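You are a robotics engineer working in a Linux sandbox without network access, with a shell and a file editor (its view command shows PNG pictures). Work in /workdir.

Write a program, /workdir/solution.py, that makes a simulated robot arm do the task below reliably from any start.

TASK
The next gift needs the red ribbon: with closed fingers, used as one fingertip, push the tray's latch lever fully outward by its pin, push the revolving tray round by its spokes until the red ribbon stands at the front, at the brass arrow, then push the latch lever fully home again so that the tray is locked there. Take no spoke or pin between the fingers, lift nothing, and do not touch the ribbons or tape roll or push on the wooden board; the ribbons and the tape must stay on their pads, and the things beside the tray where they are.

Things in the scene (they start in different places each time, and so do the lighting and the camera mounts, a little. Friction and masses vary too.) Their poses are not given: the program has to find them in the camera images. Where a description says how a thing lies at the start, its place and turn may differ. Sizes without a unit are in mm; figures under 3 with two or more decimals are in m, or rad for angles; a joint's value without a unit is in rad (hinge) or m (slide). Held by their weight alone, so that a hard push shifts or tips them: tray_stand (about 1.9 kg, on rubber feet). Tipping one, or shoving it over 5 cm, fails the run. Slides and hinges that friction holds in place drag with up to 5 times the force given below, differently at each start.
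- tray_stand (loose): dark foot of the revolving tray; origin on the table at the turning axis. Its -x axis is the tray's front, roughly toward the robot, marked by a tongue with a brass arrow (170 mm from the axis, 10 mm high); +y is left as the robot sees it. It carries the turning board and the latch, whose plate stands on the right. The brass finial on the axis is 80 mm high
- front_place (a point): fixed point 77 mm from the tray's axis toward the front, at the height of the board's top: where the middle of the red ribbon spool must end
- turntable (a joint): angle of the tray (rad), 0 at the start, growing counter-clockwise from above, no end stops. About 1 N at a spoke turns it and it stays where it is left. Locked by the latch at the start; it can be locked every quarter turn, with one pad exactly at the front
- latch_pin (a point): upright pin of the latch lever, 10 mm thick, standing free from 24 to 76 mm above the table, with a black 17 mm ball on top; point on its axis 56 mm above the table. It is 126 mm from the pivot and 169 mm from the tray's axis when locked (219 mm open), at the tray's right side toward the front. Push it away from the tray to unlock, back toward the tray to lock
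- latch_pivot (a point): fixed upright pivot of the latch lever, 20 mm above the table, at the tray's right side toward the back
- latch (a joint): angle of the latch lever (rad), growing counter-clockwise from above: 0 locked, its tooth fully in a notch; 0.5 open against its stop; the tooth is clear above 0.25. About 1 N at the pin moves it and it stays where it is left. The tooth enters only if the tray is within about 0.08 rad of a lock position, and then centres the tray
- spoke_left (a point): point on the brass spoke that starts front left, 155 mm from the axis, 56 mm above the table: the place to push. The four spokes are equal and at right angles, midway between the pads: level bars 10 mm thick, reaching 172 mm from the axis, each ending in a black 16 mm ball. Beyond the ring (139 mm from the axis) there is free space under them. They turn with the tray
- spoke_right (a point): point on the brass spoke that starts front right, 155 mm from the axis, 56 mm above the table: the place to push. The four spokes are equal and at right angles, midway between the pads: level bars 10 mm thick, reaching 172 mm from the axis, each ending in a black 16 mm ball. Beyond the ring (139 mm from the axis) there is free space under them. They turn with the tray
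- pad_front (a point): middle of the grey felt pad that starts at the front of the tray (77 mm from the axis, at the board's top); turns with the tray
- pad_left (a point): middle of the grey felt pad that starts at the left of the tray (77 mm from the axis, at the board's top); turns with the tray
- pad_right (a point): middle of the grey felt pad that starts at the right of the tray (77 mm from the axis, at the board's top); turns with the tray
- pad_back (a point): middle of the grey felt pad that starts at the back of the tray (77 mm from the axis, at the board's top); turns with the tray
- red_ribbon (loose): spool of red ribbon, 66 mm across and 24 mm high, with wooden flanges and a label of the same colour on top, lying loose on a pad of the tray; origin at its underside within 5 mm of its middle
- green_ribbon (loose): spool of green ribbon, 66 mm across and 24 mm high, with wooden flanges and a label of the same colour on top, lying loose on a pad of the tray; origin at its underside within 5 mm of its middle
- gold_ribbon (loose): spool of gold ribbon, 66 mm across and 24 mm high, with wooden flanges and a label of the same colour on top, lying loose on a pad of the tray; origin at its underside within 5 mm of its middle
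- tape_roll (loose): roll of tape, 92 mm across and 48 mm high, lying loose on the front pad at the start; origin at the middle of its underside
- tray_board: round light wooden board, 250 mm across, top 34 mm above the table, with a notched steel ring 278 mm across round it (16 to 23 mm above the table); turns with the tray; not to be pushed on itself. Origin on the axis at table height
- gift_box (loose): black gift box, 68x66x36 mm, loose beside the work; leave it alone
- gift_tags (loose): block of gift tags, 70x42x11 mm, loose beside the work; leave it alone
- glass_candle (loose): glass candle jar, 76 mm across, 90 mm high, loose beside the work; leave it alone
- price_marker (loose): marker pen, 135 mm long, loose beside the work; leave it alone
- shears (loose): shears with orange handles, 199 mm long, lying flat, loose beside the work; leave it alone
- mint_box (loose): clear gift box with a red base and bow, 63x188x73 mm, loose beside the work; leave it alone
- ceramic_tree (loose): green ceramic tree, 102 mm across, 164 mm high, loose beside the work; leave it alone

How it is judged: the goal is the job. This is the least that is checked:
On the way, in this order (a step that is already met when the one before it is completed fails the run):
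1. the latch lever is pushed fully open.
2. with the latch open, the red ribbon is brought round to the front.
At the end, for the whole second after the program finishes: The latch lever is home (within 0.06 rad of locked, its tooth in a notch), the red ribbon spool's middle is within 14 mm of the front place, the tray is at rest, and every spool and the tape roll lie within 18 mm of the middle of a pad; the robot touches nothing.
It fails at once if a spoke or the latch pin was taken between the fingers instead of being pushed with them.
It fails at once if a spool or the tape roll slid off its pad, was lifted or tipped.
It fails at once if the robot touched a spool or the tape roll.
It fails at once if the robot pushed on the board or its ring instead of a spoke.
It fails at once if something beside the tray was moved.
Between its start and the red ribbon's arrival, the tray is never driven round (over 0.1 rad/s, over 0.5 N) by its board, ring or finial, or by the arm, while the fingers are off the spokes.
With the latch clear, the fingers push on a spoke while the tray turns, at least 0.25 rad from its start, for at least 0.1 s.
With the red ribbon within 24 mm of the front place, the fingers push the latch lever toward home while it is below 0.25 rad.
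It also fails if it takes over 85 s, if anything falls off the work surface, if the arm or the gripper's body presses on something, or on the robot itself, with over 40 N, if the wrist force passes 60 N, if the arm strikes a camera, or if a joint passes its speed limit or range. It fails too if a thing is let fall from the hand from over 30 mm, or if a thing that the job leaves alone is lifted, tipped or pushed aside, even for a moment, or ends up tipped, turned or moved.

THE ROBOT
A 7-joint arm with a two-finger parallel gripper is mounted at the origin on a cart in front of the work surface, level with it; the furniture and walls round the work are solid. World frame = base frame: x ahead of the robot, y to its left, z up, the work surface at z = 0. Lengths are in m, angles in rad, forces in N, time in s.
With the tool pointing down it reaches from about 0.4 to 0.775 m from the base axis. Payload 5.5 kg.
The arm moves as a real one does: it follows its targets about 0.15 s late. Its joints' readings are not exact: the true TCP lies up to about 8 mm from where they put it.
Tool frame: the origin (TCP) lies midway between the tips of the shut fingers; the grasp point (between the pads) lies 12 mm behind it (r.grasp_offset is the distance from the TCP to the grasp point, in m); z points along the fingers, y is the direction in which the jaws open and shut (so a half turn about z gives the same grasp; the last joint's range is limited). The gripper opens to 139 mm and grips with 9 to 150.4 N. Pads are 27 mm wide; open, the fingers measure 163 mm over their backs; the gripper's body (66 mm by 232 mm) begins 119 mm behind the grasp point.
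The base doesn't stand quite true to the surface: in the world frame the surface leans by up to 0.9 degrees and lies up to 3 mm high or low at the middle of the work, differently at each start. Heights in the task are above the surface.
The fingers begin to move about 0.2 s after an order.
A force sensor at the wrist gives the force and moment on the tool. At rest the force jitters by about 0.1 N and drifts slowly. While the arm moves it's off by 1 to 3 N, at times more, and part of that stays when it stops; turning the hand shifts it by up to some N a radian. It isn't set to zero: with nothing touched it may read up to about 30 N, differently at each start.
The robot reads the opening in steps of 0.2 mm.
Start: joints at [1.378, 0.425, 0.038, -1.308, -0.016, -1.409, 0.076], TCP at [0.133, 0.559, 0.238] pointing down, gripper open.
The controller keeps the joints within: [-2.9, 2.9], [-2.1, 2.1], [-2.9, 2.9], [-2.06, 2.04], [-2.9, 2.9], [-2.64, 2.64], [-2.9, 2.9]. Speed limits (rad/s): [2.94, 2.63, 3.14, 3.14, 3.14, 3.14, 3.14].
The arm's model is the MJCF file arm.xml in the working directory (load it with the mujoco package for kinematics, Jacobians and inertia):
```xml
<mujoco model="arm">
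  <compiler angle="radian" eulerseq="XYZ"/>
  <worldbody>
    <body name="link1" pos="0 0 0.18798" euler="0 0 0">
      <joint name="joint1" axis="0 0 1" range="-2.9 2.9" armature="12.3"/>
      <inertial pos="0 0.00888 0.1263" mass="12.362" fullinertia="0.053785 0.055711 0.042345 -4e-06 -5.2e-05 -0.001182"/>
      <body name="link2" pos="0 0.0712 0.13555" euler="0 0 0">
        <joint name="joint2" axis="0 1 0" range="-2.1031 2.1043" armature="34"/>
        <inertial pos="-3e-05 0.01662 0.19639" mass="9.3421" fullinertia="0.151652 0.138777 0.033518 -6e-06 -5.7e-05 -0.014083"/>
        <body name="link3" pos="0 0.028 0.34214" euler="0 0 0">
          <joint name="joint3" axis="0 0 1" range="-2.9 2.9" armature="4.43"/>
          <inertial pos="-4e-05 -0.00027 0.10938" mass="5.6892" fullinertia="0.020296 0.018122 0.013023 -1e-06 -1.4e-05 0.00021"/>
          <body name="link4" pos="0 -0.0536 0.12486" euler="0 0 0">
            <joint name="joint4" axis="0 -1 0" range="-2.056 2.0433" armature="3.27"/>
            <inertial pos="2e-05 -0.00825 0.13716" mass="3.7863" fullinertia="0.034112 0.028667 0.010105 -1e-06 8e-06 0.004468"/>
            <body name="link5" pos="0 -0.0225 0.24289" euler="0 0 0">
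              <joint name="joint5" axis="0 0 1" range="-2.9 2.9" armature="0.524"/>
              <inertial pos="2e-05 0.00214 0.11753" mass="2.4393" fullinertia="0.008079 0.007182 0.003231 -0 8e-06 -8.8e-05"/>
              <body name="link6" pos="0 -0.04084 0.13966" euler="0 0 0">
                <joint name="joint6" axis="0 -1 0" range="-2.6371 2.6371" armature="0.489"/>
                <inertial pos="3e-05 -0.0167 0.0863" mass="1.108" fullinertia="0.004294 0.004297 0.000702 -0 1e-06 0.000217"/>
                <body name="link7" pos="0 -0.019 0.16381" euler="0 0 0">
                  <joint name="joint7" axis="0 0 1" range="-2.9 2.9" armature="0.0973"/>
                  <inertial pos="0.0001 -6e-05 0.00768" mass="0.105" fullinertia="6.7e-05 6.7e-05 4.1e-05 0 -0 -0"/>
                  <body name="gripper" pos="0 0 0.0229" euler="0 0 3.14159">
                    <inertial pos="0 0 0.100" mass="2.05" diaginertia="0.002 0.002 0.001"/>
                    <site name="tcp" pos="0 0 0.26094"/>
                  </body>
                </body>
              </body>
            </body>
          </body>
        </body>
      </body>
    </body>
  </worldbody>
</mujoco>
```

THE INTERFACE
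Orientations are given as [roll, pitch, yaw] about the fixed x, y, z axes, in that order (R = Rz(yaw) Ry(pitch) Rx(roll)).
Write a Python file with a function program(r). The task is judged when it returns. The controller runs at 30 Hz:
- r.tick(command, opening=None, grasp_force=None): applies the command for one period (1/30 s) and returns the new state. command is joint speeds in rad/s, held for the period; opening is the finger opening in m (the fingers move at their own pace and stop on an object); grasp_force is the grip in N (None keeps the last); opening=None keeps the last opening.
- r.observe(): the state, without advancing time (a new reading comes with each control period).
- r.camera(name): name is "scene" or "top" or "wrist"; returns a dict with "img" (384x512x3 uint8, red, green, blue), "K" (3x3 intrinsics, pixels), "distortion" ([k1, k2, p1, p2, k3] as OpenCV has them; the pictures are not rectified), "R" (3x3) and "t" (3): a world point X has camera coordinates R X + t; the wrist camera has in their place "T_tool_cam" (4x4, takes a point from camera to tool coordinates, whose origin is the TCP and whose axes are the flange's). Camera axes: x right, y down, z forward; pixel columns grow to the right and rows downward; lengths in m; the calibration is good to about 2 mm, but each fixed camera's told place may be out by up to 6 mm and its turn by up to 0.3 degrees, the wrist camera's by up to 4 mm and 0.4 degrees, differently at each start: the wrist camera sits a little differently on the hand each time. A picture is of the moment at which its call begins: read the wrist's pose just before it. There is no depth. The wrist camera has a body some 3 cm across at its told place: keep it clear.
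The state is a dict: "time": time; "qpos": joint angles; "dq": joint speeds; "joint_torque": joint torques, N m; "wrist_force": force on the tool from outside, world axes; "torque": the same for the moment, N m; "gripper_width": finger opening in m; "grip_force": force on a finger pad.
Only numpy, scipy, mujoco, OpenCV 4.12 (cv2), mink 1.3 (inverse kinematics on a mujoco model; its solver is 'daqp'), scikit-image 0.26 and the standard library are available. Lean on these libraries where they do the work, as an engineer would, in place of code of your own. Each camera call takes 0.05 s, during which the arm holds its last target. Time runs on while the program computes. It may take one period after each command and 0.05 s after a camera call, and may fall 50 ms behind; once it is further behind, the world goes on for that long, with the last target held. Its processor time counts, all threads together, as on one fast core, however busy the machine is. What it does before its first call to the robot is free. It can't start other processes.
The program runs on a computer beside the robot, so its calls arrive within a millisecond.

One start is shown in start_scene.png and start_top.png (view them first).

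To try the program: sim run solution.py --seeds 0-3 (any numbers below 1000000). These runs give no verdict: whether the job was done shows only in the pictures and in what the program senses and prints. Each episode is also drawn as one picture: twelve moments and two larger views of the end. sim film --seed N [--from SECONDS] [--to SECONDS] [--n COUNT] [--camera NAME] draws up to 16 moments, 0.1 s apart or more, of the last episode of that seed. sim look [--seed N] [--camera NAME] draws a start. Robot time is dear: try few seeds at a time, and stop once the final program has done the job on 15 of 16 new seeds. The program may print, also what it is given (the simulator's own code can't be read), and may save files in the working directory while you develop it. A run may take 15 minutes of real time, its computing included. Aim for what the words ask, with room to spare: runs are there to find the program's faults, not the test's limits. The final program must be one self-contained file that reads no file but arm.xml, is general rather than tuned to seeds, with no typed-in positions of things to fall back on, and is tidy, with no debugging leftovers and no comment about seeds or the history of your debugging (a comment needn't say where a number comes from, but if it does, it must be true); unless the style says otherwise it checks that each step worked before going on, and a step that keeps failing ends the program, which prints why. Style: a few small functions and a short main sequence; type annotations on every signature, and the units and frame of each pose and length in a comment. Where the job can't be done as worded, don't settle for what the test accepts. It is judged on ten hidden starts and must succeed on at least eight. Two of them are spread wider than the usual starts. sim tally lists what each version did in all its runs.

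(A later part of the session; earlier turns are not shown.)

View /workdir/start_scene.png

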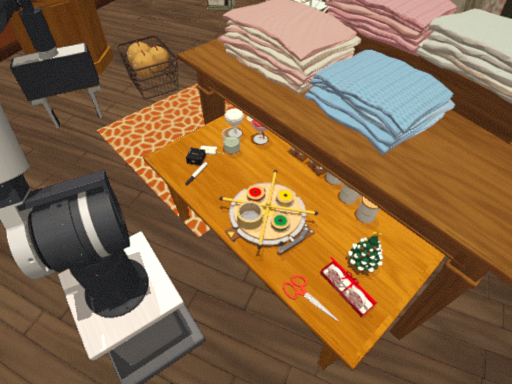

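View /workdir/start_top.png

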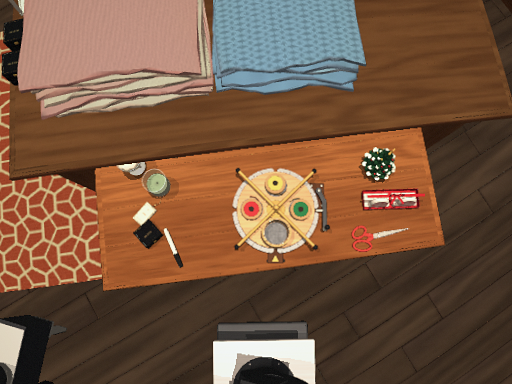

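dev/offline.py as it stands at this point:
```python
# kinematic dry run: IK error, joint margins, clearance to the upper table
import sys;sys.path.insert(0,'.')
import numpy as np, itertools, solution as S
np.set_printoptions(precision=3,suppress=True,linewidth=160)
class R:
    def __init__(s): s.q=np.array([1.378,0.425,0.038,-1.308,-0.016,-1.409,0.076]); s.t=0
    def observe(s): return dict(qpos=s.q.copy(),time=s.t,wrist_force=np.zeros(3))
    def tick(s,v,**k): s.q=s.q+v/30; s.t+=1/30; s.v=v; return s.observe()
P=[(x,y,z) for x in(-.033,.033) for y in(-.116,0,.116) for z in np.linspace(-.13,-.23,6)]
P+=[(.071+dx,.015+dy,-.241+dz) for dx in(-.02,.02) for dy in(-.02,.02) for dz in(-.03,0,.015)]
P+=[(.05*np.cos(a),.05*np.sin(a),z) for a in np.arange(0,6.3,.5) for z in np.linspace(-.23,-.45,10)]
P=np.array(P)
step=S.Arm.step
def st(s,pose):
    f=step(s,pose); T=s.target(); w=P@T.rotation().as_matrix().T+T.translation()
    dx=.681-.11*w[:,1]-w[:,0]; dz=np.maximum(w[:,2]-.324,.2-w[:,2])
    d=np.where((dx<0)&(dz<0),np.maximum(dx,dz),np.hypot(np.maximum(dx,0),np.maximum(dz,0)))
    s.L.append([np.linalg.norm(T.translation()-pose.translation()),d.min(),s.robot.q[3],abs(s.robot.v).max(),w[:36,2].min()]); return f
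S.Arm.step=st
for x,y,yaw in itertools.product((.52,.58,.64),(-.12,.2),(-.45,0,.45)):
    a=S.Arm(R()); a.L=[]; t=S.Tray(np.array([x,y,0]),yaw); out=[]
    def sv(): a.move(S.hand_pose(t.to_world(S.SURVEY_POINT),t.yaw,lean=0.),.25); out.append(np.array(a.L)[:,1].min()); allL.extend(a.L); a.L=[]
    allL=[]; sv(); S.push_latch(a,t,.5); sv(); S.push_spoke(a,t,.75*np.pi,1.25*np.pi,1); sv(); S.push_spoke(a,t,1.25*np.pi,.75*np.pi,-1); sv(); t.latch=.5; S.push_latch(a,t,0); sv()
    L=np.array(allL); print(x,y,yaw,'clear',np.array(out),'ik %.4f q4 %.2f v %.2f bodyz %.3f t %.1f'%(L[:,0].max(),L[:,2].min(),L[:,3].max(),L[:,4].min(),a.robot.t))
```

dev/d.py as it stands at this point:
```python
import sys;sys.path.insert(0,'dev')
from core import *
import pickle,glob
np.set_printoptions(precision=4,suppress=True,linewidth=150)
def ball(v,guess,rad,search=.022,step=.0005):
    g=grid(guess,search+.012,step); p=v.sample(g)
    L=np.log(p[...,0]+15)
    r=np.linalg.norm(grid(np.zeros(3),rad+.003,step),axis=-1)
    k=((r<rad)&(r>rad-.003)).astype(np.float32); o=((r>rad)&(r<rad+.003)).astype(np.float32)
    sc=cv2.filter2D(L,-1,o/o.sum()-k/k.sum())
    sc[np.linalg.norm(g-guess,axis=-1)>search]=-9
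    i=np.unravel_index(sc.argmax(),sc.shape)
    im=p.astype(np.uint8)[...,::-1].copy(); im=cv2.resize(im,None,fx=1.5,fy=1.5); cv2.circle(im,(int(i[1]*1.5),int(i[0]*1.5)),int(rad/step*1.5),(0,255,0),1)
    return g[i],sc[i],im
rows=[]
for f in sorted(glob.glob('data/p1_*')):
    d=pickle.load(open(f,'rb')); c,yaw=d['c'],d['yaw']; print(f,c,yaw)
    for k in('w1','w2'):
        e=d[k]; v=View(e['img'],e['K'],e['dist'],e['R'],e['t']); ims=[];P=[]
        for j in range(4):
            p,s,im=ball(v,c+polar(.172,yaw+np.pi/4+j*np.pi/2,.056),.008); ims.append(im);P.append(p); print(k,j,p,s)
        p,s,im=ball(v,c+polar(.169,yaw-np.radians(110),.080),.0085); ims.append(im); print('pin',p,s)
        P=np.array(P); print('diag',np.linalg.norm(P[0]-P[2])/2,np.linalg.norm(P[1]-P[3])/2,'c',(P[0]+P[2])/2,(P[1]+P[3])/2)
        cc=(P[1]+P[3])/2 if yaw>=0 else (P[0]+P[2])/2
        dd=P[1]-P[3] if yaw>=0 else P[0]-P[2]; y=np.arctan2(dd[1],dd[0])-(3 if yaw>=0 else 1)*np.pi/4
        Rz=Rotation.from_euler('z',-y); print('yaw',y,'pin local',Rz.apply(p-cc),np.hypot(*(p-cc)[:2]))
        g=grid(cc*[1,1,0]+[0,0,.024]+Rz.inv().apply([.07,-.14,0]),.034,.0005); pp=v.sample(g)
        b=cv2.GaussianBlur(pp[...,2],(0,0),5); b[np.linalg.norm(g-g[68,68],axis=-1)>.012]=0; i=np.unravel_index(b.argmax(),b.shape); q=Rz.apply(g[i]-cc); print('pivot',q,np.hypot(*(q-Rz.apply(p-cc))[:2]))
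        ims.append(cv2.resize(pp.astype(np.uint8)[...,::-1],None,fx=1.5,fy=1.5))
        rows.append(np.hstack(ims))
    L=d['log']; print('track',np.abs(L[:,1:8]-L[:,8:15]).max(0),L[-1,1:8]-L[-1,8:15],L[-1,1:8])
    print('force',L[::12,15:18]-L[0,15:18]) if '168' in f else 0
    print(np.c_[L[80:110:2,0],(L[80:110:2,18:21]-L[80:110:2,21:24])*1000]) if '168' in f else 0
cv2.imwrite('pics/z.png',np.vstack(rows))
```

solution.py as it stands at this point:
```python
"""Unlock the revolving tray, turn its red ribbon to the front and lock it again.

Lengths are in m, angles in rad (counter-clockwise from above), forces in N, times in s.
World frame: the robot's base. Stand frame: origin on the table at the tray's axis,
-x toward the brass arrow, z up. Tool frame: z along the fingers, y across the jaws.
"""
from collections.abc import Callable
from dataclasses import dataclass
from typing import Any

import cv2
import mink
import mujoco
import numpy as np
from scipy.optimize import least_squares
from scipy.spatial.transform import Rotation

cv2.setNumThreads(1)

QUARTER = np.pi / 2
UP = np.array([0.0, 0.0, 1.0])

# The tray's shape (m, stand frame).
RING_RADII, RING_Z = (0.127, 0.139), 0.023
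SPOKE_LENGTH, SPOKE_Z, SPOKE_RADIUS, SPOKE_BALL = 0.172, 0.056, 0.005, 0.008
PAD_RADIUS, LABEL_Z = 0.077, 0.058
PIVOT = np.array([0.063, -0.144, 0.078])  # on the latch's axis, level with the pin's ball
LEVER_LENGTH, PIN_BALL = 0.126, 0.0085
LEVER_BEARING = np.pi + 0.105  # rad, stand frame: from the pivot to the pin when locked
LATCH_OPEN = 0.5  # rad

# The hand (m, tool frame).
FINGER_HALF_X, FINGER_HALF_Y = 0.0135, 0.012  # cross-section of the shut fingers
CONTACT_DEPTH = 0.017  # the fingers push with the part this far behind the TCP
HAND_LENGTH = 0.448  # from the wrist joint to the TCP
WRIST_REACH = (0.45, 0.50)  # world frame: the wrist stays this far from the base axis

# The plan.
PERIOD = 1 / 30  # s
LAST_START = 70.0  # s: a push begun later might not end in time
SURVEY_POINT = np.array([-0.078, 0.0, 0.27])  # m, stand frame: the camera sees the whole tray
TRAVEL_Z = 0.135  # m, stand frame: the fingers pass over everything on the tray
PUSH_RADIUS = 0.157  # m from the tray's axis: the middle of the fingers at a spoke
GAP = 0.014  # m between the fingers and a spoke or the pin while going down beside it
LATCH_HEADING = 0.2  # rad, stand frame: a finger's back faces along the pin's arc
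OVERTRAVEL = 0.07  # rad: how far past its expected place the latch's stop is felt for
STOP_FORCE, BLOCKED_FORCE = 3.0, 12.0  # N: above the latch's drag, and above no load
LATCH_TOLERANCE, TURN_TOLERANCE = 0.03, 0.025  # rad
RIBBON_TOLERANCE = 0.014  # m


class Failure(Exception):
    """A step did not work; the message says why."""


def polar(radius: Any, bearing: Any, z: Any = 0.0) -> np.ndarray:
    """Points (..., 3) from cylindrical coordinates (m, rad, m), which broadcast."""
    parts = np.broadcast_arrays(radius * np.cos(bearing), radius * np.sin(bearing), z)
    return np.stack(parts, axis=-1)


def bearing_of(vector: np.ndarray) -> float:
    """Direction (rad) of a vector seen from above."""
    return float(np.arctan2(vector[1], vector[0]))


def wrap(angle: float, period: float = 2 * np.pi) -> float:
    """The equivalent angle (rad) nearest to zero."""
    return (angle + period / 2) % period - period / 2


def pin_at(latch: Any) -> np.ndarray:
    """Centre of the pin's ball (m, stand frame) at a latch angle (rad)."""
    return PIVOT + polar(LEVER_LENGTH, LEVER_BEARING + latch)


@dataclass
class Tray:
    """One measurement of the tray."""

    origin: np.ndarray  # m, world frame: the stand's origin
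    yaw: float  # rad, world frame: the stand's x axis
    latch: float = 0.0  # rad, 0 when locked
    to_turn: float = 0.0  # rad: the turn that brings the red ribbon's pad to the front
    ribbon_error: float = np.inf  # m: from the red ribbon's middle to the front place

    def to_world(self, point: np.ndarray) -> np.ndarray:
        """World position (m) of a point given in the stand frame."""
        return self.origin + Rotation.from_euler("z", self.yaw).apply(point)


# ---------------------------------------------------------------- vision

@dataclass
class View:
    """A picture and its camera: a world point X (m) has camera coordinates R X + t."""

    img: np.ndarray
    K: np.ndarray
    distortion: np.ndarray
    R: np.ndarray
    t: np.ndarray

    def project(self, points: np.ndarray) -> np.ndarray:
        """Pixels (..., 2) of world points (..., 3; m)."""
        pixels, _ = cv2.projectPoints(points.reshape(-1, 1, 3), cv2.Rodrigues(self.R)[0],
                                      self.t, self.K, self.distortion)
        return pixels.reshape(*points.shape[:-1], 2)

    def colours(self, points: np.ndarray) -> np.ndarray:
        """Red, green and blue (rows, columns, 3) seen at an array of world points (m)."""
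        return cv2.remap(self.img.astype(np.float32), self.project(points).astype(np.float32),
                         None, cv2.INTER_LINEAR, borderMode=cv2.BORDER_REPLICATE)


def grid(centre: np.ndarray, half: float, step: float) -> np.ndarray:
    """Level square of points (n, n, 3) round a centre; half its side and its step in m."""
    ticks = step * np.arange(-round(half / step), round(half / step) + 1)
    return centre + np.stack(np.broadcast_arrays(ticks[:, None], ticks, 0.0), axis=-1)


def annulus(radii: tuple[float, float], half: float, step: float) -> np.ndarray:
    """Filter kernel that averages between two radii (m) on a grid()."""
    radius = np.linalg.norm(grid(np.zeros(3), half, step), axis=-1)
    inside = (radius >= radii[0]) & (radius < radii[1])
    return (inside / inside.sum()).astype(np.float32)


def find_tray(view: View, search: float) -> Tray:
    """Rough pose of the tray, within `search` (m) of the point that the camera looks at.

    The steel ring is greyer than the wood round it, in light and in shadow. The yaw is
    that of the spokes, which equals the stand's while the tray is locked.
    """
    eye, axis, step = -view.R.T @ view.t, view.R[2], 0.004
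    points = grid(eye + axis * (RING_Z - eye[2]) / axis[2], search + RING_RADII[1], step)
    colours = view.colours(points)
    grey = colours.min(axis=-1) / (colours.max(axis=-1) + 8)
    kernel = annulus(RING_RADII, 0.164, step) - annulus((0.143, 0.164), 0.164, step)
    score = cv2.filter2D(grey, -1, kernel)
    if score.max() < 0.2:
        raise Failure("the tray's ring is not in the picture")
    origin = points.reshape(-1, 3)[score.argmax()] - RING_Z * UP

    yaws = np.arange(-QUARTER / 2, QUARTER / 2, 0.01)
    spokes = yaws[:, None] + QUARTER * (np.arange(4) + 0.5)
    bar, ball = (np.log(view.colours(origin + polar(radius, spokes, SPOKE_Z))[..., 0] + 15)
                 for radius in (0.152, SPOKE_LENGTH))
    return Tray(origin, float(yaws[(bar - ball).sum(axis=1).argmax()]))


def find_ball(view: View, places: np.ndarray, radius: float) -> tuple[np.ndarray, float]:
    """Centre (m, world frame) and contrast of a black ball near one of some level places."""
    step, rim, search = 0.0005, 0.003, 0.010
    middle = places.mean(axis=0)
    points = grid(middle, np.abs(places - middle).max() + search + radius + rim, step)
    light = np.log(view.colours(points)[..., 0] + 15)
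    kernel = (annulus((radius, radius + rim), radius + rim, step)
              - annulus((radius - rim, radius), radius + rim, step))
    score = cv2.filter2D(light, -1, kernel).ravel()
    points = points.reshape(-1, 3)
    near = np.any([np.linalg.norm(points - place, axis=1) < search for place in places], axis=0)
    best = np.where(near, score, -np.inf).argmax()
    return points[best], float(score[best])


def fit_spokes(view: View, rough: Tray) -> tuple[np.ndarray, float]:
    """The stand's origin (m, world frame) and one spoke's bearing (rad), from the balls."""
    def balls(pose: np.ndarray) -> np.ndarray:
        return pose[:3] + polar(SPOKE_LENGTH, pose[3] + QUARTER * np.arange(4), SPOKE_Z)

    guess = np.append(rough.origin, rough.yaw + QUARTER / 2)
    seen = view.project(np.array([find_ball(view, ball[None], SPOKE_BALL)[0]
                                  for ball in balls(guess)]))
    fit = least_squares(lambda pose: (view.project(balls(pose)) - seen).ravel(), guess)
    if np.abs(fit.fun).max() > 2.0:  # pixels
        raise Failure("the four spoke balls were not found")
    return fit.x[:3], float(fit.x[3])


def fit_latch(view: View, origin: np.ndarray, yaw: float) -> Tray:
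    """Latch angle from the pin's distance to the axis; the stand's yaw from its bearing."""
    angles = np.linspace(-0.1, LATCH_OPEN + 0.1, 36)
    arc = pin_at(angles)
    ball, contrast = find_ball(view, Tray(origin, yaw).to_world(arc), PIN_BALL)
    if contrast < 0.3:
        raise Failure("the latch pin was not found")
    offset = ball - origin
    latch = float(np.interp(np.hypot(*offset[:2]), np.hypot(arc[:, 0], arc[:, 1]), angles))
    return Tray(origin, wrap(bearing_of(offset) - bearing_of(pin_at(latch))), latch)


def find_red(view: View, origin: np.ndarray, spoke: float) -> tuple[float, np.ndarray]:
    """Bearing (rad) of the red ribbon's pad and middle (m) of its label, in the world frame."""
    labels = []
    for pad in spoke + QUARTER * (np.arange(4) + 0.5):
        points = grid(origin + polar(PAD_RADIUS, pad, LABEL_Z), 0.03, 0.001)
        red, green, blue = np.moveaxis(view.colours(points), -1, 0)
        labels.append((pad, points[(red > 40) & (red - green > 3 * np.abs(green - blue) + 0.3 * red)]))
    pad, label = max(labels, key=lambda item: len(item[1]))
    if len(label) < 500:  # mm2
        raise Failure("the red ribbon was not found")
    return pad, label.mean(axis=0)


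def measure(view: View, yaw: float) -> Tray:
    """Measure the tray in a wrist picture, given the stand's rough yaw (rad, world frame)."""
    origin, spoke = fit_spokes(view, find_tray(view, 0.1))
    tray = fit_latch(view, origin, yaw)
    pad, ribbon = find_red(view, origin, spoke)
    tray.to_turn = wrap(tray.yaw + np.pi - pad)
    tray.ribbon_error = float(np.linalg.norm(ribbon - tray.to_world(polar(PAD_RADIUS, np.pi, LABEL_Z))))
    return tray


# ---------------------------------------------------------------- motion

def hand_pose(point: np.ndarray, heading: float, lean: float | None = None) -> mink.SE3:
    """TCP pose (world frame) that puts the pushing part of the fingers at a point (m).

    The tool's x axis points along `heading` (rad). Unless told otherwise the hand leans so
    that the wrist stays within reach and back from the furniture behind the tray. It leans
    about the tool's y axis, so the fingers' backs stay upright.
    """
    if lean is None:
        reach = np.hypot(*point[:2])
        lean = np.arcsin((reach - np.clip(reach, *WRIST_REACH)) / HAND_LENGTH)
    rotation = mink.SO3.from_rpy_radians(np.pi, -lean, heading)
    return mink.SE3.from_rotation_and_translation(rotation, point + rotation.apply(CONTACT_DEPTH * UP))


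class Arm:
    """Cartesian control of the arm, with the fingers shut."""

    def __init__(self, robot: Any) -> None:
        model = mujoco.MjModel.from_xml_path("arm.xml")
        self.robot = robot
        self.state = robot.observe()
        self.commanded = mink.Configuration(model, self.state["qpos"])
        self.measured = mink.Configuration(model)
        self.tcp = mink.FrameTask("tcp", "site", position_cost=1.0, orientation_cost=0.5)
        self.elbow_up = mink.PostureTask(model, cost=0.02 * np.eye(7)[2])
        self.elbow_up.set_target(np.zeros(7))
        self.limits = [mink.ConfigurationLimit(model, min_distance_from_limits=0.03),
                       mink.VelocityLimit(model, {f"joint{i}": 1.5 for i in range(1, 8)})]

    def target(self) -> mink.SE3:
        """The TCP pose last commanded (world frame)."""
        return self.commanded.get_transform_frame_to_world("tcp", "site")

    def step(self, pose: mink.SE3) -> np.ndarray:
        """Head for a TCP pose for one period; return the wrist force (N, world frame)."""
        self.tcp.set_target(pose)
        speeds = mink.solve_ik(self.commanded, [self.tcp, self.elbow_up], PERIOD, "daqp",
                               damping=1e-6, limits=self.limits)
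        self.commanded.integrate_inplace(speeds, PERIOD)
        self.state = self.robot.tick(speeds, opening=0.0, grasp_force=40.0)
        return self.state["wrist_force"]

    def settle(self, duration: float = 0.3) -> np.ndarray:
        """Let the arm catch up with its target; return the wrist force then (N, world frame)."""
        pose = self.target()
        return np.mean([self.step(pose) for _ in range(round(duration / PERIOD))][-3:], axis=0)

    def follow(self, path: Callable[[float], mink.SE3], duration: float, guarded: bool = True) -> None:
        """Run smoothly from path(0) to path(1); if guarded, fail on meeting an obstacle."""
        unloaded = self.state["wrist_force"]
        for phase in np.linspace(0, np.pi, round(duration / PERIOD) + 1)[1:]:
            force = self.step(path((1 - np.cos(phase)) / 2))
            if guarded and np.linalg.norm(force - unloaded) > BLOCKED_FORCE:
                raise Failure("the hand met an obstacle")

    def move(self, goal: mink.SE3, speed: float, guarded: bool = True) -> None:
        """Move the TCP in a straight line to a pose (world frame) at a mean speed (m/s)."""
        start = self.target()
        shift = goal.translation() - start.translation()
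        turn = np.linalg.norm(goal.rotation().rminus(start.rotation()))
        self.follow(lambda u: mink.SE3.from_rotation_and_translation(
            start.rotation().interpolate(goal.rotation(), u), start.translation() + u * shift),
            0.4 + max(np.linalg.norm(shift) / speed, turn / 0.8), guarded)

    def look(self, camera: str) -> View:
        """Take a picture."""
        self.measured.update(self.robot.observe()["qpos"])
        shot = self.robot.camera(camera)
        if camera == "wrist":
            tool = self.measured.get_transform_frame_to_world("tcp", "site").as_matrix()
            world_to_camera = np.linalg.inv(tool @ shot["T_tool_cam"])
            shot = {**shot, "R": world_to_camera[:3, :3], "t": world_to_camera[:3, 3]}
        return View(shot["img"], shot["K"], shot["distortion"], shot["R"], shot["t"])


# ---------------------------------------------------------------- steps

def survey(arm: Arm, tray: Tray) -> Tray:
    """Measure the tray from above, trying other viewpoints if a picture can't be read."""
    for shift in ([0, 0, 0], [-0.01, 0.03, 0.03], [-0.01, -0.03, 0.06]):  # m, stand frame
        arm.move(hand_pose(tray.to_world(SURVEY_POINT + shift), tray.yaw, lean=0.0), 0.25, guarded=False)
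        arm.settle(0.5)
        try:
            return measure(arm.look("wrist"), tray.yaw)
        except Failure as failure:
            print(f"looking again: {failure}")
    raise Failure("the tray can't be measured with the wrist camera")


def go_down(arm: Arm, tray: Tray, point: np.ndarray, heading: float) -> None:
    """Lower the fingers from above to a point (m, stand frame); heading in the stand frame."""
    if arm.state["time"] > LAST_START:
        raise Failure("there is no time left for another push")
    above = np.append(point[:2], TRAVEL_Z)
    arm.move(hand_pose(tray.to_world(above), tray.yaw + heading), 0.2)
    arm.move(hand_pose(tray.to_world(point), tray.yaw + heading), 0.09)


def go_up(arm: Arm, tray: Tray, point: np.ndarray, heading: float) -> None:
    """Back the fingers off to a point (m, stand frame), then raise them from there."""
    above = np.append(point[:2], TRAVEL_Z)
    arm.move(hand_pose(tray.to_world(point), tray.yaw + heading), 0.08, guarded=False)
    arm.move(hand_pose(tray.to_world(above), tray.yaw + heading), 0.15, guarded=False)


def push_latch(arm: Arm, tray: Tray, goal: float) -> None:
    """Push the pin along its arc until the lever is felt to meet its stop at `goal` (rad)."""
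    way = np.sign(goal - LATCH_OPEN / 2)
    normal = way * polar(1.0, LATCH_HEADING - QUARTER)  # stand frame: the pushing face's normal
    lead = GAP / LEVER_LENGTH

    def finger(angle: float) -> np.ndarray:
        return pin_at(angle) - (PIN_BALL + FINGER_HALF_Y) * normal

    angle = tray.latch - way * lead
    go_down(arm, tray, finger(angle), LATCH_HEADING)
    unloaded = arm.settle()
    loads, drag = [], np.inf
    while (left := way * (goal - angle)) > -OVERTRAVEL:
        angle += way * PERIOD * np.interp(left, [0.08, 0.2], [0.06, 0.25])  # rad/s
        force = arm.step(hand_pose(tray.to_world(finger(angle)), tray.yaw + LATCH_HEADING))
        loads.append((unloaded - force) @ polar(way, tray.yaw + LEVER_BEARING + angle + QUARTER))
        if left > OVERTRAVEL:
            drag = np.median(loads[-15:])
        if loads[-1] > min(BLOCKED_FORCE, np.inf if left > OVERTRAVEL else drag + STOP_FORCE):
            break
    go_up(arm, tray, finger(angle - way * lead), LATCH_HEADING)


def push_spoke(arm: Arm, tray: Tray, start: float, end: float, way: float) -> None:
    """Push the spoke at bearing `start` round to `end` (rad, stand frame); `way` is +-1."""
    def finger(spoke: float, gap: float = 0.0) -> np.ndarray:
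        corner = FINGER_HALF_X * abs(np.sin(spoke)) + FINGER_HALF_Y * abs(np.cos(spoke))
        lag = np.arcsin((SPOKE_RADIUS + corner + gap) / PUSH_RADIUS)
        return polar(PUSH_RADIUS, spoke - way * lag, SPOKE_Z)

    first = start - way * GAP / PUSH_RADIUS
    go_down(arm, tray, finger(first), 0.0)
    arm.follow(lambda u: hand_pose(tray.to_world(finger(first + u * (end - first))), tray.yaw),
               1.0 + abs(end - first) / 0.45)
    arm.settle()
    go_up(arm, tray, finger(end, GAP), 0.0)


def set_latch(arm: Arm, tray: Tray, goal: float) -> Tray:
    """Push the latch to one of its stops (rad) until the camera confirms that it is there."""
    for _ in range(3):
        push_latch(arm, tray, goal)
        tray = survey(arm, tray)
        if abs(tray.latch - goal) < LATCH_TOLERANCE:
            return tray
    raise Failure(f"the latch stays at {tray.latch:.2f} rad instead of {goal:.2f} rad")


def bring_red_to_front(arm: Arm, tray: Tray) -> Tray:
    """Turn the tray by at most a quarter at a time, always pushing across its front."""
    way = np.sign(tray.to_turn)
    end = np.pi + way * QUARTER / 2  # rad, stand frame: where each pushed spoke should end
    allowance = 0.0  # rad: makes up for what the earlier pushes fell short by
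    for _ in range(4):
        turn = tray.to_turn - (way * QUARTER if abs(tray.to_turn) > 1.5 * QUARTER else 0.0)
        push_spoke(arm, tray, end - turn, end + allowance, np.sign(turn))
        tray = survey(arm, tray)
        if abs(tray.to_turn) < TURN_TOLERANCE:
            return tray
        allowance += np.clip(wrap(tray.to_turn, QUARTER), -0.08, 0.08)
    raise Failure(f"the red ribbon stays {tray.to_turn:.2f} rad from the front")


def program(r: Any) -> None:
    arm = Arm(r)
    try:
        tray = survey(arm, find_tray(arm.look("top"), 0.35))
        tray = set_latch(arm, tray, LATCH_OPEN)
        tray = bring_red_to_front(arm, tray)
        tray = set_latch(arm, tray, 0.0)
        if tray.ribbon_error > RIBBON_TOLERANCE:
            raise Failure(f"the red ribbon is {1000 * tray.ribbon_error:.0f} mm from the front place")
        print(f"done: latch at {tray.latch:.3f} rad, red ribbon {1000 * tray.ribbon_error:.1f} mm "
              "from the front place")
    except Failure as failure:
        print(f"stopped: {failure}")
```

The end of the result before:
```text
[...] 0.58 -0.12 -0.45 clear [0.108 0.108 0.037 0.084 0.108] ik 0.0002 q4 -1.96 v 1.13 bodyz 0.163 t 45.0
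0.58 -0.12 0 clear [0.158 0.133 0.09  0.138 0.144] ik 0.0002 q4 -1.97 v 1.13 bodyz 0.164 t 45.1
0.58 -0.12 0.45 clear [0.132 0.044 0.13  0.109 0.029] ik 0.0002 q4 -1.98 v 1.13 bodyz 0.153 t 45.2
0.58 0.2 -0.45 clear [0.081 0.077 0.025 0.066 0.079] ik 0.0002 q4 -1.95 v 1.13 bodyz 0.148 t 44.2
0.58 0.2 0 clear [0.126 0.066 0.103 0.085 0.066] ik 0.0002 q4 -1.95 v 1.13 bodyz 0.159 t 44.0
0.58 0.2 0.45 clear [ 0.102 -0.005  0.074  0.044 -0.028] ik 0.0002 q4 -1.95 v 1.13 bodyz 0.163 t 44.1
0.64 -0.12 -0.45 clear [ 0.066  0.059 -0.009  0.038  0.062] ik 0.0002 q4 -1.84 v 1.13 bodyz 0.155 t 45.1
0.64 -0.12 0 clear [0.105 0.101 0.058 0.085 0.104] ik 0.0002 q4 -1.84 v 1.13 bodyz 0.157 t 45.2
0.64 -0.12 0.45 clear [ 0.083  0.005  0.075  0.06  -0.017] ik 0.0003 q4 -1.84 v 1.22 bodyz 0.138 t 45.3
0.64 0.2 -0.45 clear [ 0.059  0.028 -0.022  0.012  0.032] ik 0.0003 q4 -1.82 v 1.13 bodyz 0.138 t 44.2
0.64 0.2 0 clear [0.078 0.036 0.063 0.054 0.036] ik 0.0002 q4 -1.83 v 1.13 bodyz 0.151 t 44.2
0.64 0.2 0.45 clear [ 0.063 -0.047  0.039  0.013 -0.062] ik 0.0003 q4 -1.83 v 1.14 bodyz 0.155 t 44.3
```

```bash
cd /workdir; python - <<'E'
s=open('solution.py').read()
s=s.replace('''        reach = np.hypot(*point[:2])
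''','''        reach = np.hypot(*point[:2]) + BODY_HALF_Y * abs(np.sin(heading))
''')
s=s.replace('''HAND_LENGTH = 0.448''','''BODY_HALF_Y = 0.116  # half the width of the gripper's body
HAND_LENGTH = 0.448''')
s=s.replace("WRIST_REACH = (0.45, 0.50)","WRIST_REACH = (0.45, 0.48)")
s=s.replace("lean = np.arcsin((reach - np.clip(reach, *WRIST_REACH)) / HAND_LENGTH)","lean = min((reach - np.clip(reach, *WRIST_REACH)) / HAND_LENGTH, MAX_LEAN)")
s=s.replace("\n# The plan.","MAX_LEAN = 0.55  # rad\n\n# The plan.")
s=s.replace("heading in the stand frame","heading in the world frame").replace("tray.yaw + heading","heading")
s=s.replace("    normal = way * polar(1.0, LATCH_HEADING","    heading = tray.yaw + LATCH_HEADING\n    normal = way * polar(1.0, LATCH_HEADING")
s=s.replace("finger(angle), LATCH_HEADING)","finger(angle), heading)").replace("tray.yaw + LATCH_HEADING))","heading))").replace("way * lead), LATCH_HEADING)","way * lead), heading)")
s=s.replace("corner = FINGER_HALF_X * abs(np.sin(spoke)) + FINGER_HALF_Y * abs(np.cos(spoke))","corner = np.abs(polar(1.0, tray.yaw + spoke)) @ [FINGER_HALF_Y, FINGER_HALF_X, 0.0]")
s=s.replace("(end - first))), tray.yaw),","(end - first))), 0.0),")
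open('solution.py','w').write(s)
s=open('dev/offline.py').read()
s=s.replace("for x,y,yaw in itertools.product((.52,.58,.64),(-.12,.2),(-.45,0,.45)):","for d,y,yaw in itertools.product((.16,.065,.04),(-.12,.2),(-.45,0,.3,.45)):\n    x=round(.681-.11*y-d,3)")
open('dev/offline.py','w').write(s)
E
python dev/offline.py
cat > dev/e.py <<'E'
import sys;sys.path.insert(0,'.')
import solution as S,pickle,glob,time,numpy as np,cv2
for f in sorted(glob.glob('data/p1_*')):
    d=pickle.load(open(f,'rb'))
    V=lambda e:S.View(e['img'],e['K'],e['dist'],e['R'],e['t'])
    t=time.process_time();T=S.find_tray(V(d['top']),.35);print(T,time.process_time()-t)
    print(S.find_tray(V(d['w1']),.1))
    try:t=time.process_time();print(S.measure(V(d['w1']),T.yaw),time.process_time()-t)
    except S.Failure as e:print(e)
E
python dev/e.py
```

```text
0.534 -0.12 -0.45 clear [0.149 0.149 0.087 0.125 0.149] ik 0.0002 q4 -1.98 v 1.13 bodyz 0.164 t 44.8
0.534 -0.12 0 clear [0.201 0.18  0.136 0.161 0.191] ik 0.0002 q4 -1.98 v 1.13 bodyz 0.164 t 45.0
0.534 -0.12 0.3 clear [0.192 0.139 0.157 0.166 0.125] ik 0.0003 q4 -1.98 v 1.28 bodyz 0.157 t 45.1
0.534 -0.12 0.45 clear [0.174 0.096 0.166 0.155 0.07 ] ik 0.0003 q4 -1.98 v 1.31 bodyz 0.157 t 45.1
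0.499 0.2 -0.45 clear [0.149 0.149 0.127 0.149 0.149] ik 0.0002 q4 -2.02 v 1.13 bodyz 0.156 t 44.2
0.499 0.2 0 clear [0.201 0.129 0.162 0.15  0.128] ik 0.0002 q4 -1.98 v 1.13 bodyz 0.163 t 43.8
0.499 0.2 0.3 clear [0.192 0.106 0.154 0.125 0.095] ik 0.0002 q4 -1.99 v 1.13 bodyz 0.163 t 43.8
0.499 0.2 0.45 clear [0.174 0.073 0.145 0.105 0.054] ik 0.0002 q4 -1.99 v 1.13 bodyz 0.163 t 43.9
0.629 -0.12 -0.45 clear [0.072 0.069 0.039 0.062 0.071] ik 0.0002 q4 -1.93 v 1.13 bodyz 0.154 t 45.0
0.629 -0.12 0 clear [0.114 0.114 0.073 0.101 0.114] ik 0.0003 q4 -1.88 v 1.30 bodyz 0.156 t 45.1
0.629 -0.12 0.3 clear [0.106 0.051 0.095 0.104 0.03 ] ik 0.0003 q4 -1.88 v 1.39 bodyz 0.149 t 45.2
0.629 -0.12 0.45 clear [ 0.091  0.008  0.091  0.088 -0.025] ik 0.0003 q4 -1.88 v 1.29 bodyz 0.145 t 45.3
0.594 0.2 -0.45 clear [0.072 0.067 0.053 0.066 0.069] ik 0.0003 q4 -1.94 v 1.13 bodyz 0.144 t 44.2
0.594 0.2 0 clear [0.114 0.08  0.105 0.087 0.08 ] ik 0.0002 q4 -1.92 v 1.13 bodyz 0.155 t 44.0
0.594 0.2 0.3 clear [0.105 0.037 0.093 0.067 0.023] ik 0.0003 q4 -1.93 v 1.22 bodyz 0.161 t 44.1
0.594 0.2 0.45 clear [ 0.091  0.008  0.082  0.056 -0.025] ik 0.0004 q4 -1.91 v 1.50 bodyz 0.157 t 44.2
0.654 -0.12 -0.45 clear [0.061 0.05  0.024 0.042 0.054] ik 0.0002 q4 -1.93 v 1.13 bodyz 0.151 t 45.1
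0.654 -0.12 0 clear [0.093 0.093 0.06  0.088 0.092] ik 0.0003 q4 -1.88 v 1.41 bodyz 0.152 t 45.1
0.654 -0.12 0.3 clear [0.086 0.026 0.082 0.083 0.005] ik 0.0003 q4 -1.88 v 1.39 bodyz 0.145 t 45.3
0.654 -0.12 0.45 clear [ 0.074 -0.012  0.071  0.067 -0.049] ik 0.0003 q4 -1.88 v 1.25 bodyz 0.141 t 45.4
0.619 0.2 -0.45 clear [0.061 0.047 0.031 0.047 0.05 ] ik 0.0004 q4 -1.94 v 1.13 bodyz 0.140 t 44.2
0.619 0.2 0 clear [0.093 0.067 0.084 0.074 0.067] ik 0.0002 q4 -1.92 v 1.13 bodyz 0.152 t 44.1
0.619 0.2 0.3 clear [0.086 0.019 0.079 0.054 0.004] ik 0.0003 q4 -1.91 v 1.36 bodyz 0.158 t 44.2
0.619 0.2 0.45 clear [ 0.073 -0.013  0.069  0.043 -0.049] ik 0.0006 q4 -1.89 v 1.50 bodyz 0.156 t 44.2
Tray(origin=array([ 6.00948527e-01, -8.53023099e-02, -9.02056208e-17]), yaw=0.02460183660255244, latch=0.0, to_turn=0.0, ribbon_error=inf) 0.04736013299999997
Tray(origin=array([ 5.98720761e-01, -6.67223760e-02, -3.46944695e-17]), yaw=-0.005398163397447586, latch=0.0, to_turn=0.0, ribbon_error=inf)
Tray(origin=array([ 0.60059482, -0.06836393,  0.00566107]), yaw=0.03991681979640749, latch=-0.03177619444548824, to_turn=np.float64(-1.5492948303652705), ribbon_error=0.1066372131622913) 0.12494198000000001
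Tray(origin=array([ 5.50824339e-01,  1.68906020e-01, -9.02056208e-17]), yaw=0.28460183660255267, latch=0.0, to_turn=0.0, ribbon_error=inf) 0.03441080899999993
Tray(origin=array([5.47352689e-01, 1.73345116e-01, 2.08166817e-17]), yaw=0.28460183660255267, latch=0.0, to_turn=0.0, ribbon_error=inf)
the four spoke balls were not found
Tray(origin=array([ 5.86969752e-01,  4.05835459e-02, -9.02056208e-17]), yaw=-0.2553981633974478, latch=0.0, to_turn=0.0, ribbon_error=inf) 0.03410621199999997
Tray(origin=array([5.82740486e-01, 5.14037258e-02, 2.08166817e-17]), yaw=-0.2753981633974478, latch=0.0, to_turn=0.0, ribbon_error=inf)
Tray(origin=array([0.58513318, 0.05075247, 0.00321807]), yaw=-0.23988176640219816, latch=-0.039326313237603355, to_turn=np.float64(1.6028376536064952), ribbon_error=0.10993816202429929) 0.12231681299999986
```

```bash
cd /workdir; cat > dev/f.py <<'E'
import sys;sys.path.insert(0,'.')
import solution as S,pickle,glob,time,numpy as np,cv2
from scipy.optimize import least_squares
from scipy.spatial.transform import Rotation as Ro
np.set_printoptions(precision=4,suppress=True,linewidth=160)
V=lambda e:S.View(e['img'],e['K'],e['dist'],e['R'],e['t'])
obs=[];x0=[]
for f in sorted(glob.glob('data/p1_*')):
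    d=pickle.load(open(f,'rb')); T=S.find_tray(V(d['w1']),.1)
    for k in('w1','w2','w3'):
        v=V(d[k]); B=[]
        for j in range(4):
            g=T.to_world(S.polar(.172,np.pi/4+j*np.pi/2,.056)); u=v.project(g)
            if 12<u[1]<225 and 12<u[0]<500:
                p,s=S.find_ball(v,g[None],.008)
                if s>.55:B.append((j,v.project(p)))
        pin=None
        if k!='w3': pin=v.project(S.find_ball(v,T.to_world(S.pin_at(0))[None],.0085)[0])
        g=S.grid(T.to_world(np.array([.063,-.144,.024])),.02,.0003); b=cv2.GaussianBlur(v.colours(g)[...,2],(0,0),8); b[np.linalg.norm(g-g[67,67],axis=-1)>.009]=0
        piv=v.project(g.reshape(-1,3)[b.argmax()])
        a=np.radians([15,30,60,75,105,120,-15,-30]); rr=np.arange(.132,.147,.0002); ring=[]
        for ai in a:
            g=T.to_world(S.polar(rr,ai,.023)); c=v.colours(g[None])[0]; u=v.project(g)
            if u[:,1].min()<3 or u[:,1].max()>205 or u[:,0].min()<3: continue
            ring.append((ai,u[np.argmin(np.gradient(cv2.GaussianBlur(c[:,2],(1,0),sigmaX=.1,sigmaY=3).ravel()))]))
        obs.append((v,T,B,pin,piv,ring)); print(f,k,len(B),len(ring))
def res(x):
    L,pin,piv=x[0],x[1:4],x[4:7]; out=[]
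    for i,(v,T,B,p,q,ring) in enumerate(obs):
        e=x[7+6*i:13+6*i]; W=lambda P:T.to_world(Ro.from_rotvec(e[3:]).apply(P)+e[:3])
        for j,u in B: out+=list(v.project(W(S.polar(L,np.pi/4+j*np.pi/2,.056)))-u)
        if p is not None: out+=list(v.project(W(pin))-p)
        out+=list(v.project(W(piv))-q)
        for a,u in ring:
            p0=v.project(W(S.polar(.139,a,.023)));p1=v.project(W(S.polar(.139,a+.01,.023)));t=(p1-p0)/np.linalg.norm(p1-p0); out.append(.5*np.dot(u-p0,[t[1],-t[0]]))
        out+=list(e[3:5]/.01*.3)+[e[2]/.005*.3]
    out.append((np.hypot(*pin[:2])-.169)*W0); out.append((np.hypot(*(pin-piv)[:2])-.126)*W0)
    return np.array(out)
for W0 in (0,1000):
    r=least_squares(res,np.r_[.172,-.062,-.157,.078,.063,-.144,.024,np.zeros(6*len(obs))],loss='soft_l1',f_scale=.3,x_scale=.01)
    print(r.x[:7],np.hypot(*r.x[1:3]),np.hypot(*(r.x[1:3]-r.x[4:6])),np.sqrt(np.mean(r.fun**2)));print(r.x[7:].reshape(-1,6))
E
python dev/f.py
```

```text
data/p1_-84.pkl w1 4 8
data/p1_-84.pkl w2 2 6
data/p1_-84.pkl w3 1 5
data/p1_168.pkl w1 2 8
data/p1_168.pkl w2 2 6
data/p1_168.pkl w3 1 4
data/p1_42.pkl w1 2 8
data/p1_42.pkl w2 2 6
data/p1_42.pkl w3 1 3
[ 0.1728 -0.0606 -0.1601  0.0629  0.065  -0.1406  0.026 ] 0.1711820876949771 0.1271203834605177 0.15402080284944203
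[[ 0.002  -0.0015  0.0034  0.0017 -0.0067  0.0232]
 [ 0.002  -0.002   0.0035 -0.0003 -0.0056  0.0225]
 [ 0.0018 -0.0036  0.0089 -0.0261 -0.0047  0.0044]
 [ 0.001   0.0006 -0.0032  0.0077  0.0042  0.0127]
 [ 0.001  -0.0001 -0.0023  0.0043  0.0066  0.0112]
 [ 0.0034 -0.0021 -0.001   0.0008  0.0031  0.0087]
 [ 0.002   0.0004 -0.0002  0.0155  0.0085  0.0053]
 [ 0.0023 -0.0001  0.0004  0.0165  0.0097  0.0051]
 [ 0.0049 -0.0003  0.0012  0.0136  0.0022  0.0021]]
[ 0.1728 -0.0599 -0.158   0.0688  0.0649 -0.1404  0.0264] 0.1689923608769502 0.12608678814283278 0.15658963376436977
[[ 0.002  -0.0015  0.0036  0.0015 -0.0062  0.0233]
 [ 0.002  -0.002   0.0035 -0.0006 -0.0054  0.0226]
 [ 0.0015 -0.0038  0.0093 -0.0262 -0.0057  0.0054]
 [ 0.001   0.0006 -0.0031  0.0083  0.0032  0.0127]
 [ 0.001  -0.0001 -0.0023  0.0045  0.0053  0.0111]
 [ 0.0033 -0.0022 -0.0008  0.0009  0.0026  0.0095]
 [ 0.0019  0.0004 -0.      0.0158  0.0099  0.0054]
 [ 0.0023 -0.      0.0004  0.0169  0.0097  0.0051]
 [ 0.0048 -0.0004  0.0014  0.014   0.0018  0.0032]]
```

```bash
cd /workdir; python - <<'E'
s=open('solution.py').read()
s=s.replace("[0.063, -0.144, 0.078]","[0.065, -0.140, 0.076]").replace("np.pi + 0.105","np.pi + 0.143")
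open('solution.py','w').write(s)
E
cat > dev/wrap.py <<'E'

import pickle as _pk
_L=dict(ticks=[],views=[],marks=[])
_step,_look,_measure,_program=Arm.step,Arm.look,measure,program
_A=[]
def step(s,pose):
    f=_step(s,pose); s.measured.update(s.state['qpos'])
    _L['ticks'].append(np.r_[s.state['time'],s.target().translation(),s.measured.get_transform_frame_to_world('tcp','site').translation(),f]); return f
def look(s,c):
    _A[:]=[s]; v=_look(s,c); _L['views'].append(dict(v.__dict__)); return v
def measure(*a):
    t=_measure(*a); _L['marks'].append(('m',_A[0].state['time'],dict(t.__dict__)))
    print(f"t={_A[0].state['time']:.1f} o={np.round(t.origin*1000,1)} yaw={t.yaw:.3f} latch={t.latch:.3f} turn={t.to_turn:.3f} rib={t.ribbon_error*1000:.1f}"); return t
def _mark(name):
    f=globals()[name]
    def g(arm,*a,**k):
        t0=arm.state['time']
        try: return f(arm,*a,**k)
        finally: _L['marks'].append((name,t0,arm.state['time']))
    globals()[name]=g
for _n in('go_down','go_up','push_latch','push_spoke'): _mark(_n)
Arm.step,Arm.look=step,look
def program(r):
    try: _program(r)
    finally:
        import time; n=f'data/r_{int(time.time()*1000)%10**9}.pkl'; _pk.dump(_L,open(n,'wb')); print(n)
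E
cat > dev/plot.py <<'E'
import sys,pickle,numpy as np,cv2
rows=[]
for f in sys.argv[1:]:
    L=pickle.load(open(f,'rb')); T=np.array(L['ticks']); W,H=1800,260; im=np.full((H,W,3),255,np.uint8)
    X=lambda t:(np.asarray(t)*W/T[-1,0]).astype(int); F=T[:,7:10]-np.median(T[:,7:10],0)
    for n in range(-12,13,2): cv2.line(im,(0,H//2-n*10),(W,H//2-n*10),(225,)*3 if n%10 else (150,)*3)
    for m in L['marks']:
        if m[0] in('go_down','go_up'):
            t=m[2] if m[0]=='go_down' else m[1]; cv2.line(im,(int(X(t)),0),(int(X(t)),H),(0,0,0)); cv2.putText(im,f'{t:.1f}',(int(X(t))+2,12),0,.4,(0,0,0))
    for k,c in enumerate([(0,0,255),(0,160,0),(255,0,0)]): cv2.polylines(im,[np.c_[X(T[:,0]),(H//2-F[:,k]*10).astype(int)]],False,c)
    rows.append(im)
cv2.imwrite('pics/z.png',np.vstack(rows))
E
cat solution.py dev/wrap.py > dev/logged.py; sim run dev/logged.py --seeds 0,2; python dev/plot.py data/r_*
```

View /workdir/pics/z.png

```text
seed 0: ran (32.12 s, 0.11 s of it while the program computed)
  peaks (forces smoothed over 0.04 s; joint_speed as a share of its limit): {'wrist_N': 9.76, 'joint_speed': 0.25}
  printed:
    t=3.4 o=[580.2  77.6   6.8] yaw=-0.266 latch=-0.035 turn=-1.553 rib=111.7
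    t=13.8 o=[579.9  77.6   6. ] yaw=-0.256 latch=0.439 turn=-1.542 rib=111.4
    t=22.2 o=[579.9  77.5   6.7] yaw=-0.254 latch=0.438 turn=-1.541 rib=111.2
    t=30.7 o=[580.   77.4   6. ] yaw=-0.256 latch=0.440 turn=-1.543 rib=111.2
    stopped: the latch stays at 0.44 rad instead of 0.50 rad
    data/r_214825211.pkl
seed 2: ran (32.21 s, 0.06 s of it while the program computed)
  peaks (forces smoothed over 0.04 s; joint_speed as a share of its limit): {'wrist_N': 11.31, 'joint_speed': 0.28}
  printed:
    t=3.9 o=[605.3 -76.1  -0. ] yaw=-0.232 latch=-0.032 turn=-3.128 rib=155.2
    t=14.1 o=[ 6.049e+02 -7.620e+01 -6.000e-01] yaw=-0.223 latch=0.450 turn=-3.121 rib=155.6
    t=22.4 o=[604.9 -76.1  -0.7] yaw=-0.223 latch=0.448 turn=-3.119 rib=155.7
    t=30.8 o=[604.9 -76.   -0.7] yaw=-0.223 latch=0.448 turn=-3.119 rib=155.7
    stopped: the latch stays at 0.45 rad instead of 0.50 rad
    data/r_214825865.pkl
seed 0 drawn, picture: /workdir/pics/film_6_0.png
seed 2 drawn, picture: /workdir/pics/film_6_2.png
2 run
```

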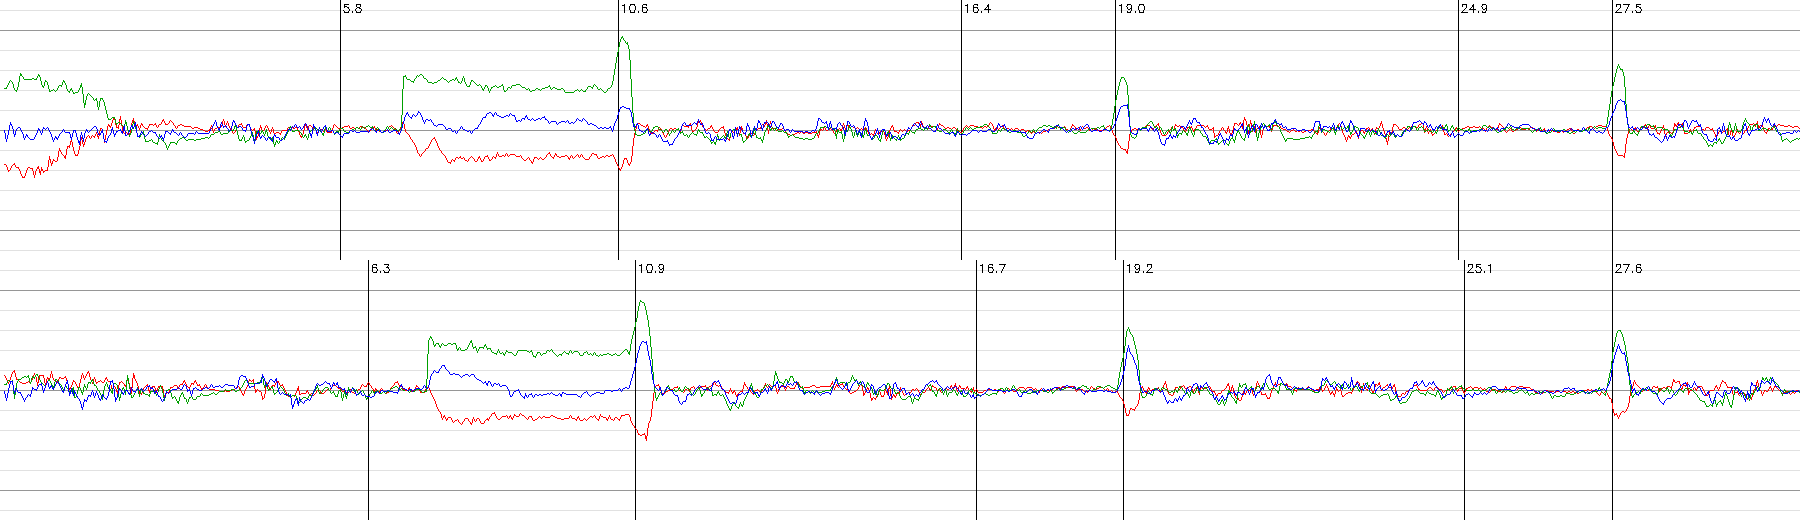

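```bash
cd /workdir; cat > dev/g.py <<'E'
import sys;sys.path.insert(0,'.')
import solution as S,pickle,glob,numpy as np,cv2
V=lambda e:S.View(e['img'],e['K'],e['distortion'],e['R'],e['t'])
for z,L in((.068,.172),(.068,.173),(.07,.173),(.066,.172)):
  S.PIVOT[2]=z;S.SPOKE_LENGTH=L;print(z,L)
  for f in sorted(glob.glob('data/r_*')):
    D=pickle.load(open(f,'rb')); T=S.find_tray(V(D['views'][0]),.35)
    print([f'{t.latch:.3f} {S.wrap(t.to_turn,S.QUARTER):.3f} {t.yaw:.3f}' for t in (S.measure(V(v),T.yaw) for v in D['views'][1:])])
E
python dev/g.py; sim film --seed 0 --from 5 --to 12 --n 8 --camera wrist
```

```text
0.068 0.172
['-0.010 0.007 -0.277', '0.483 0.011 -0.273', '0.478 0.012 -0.272', '0.483 0.011 -0.273']
['-0.003 0.002 -0.244', '0.488 0.005 -0.239', '0.494 0.005 -0.241', '0.494 0.005 -0.241']
0.068 0.173
['0.002 0.001 -0.283', '0.495 0.006 -0.279', '0.495 0.005 -0.279', '0.495 0.005 -0.279']
['0.007 -0.001 -0.246', '0.507 -0.002 -0.246', '0.507 -0.001 -0.246', '0.507 -0.001 -0.246']
0.07 0.173
['-0.004 0.004 -0.280', '0.490 0.007 -0.277', '0.483 0.011 -0.273', '0.483 0.011 -0.273']
['-0.003 0.002 -0.244', '0.496 0.001 -0.244', '0.496 0.001 -0.244', '0.496 0.002 -0.244']
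0.066 0.172
['0.000 0.004 -0.279', '0.496 0.005 -0.279', '0.491 0.007 -0.278', '0.496 0.005 -0.279']
['0.001 0.002 -0.243', '0.501 -0.001 -0.245', '0.501 0.001 -0.245', '0.507 -0.001 -0.246']
picture: /workdir/pics/part_0_0.png
```

View /workdir/pics/part_0_0.png

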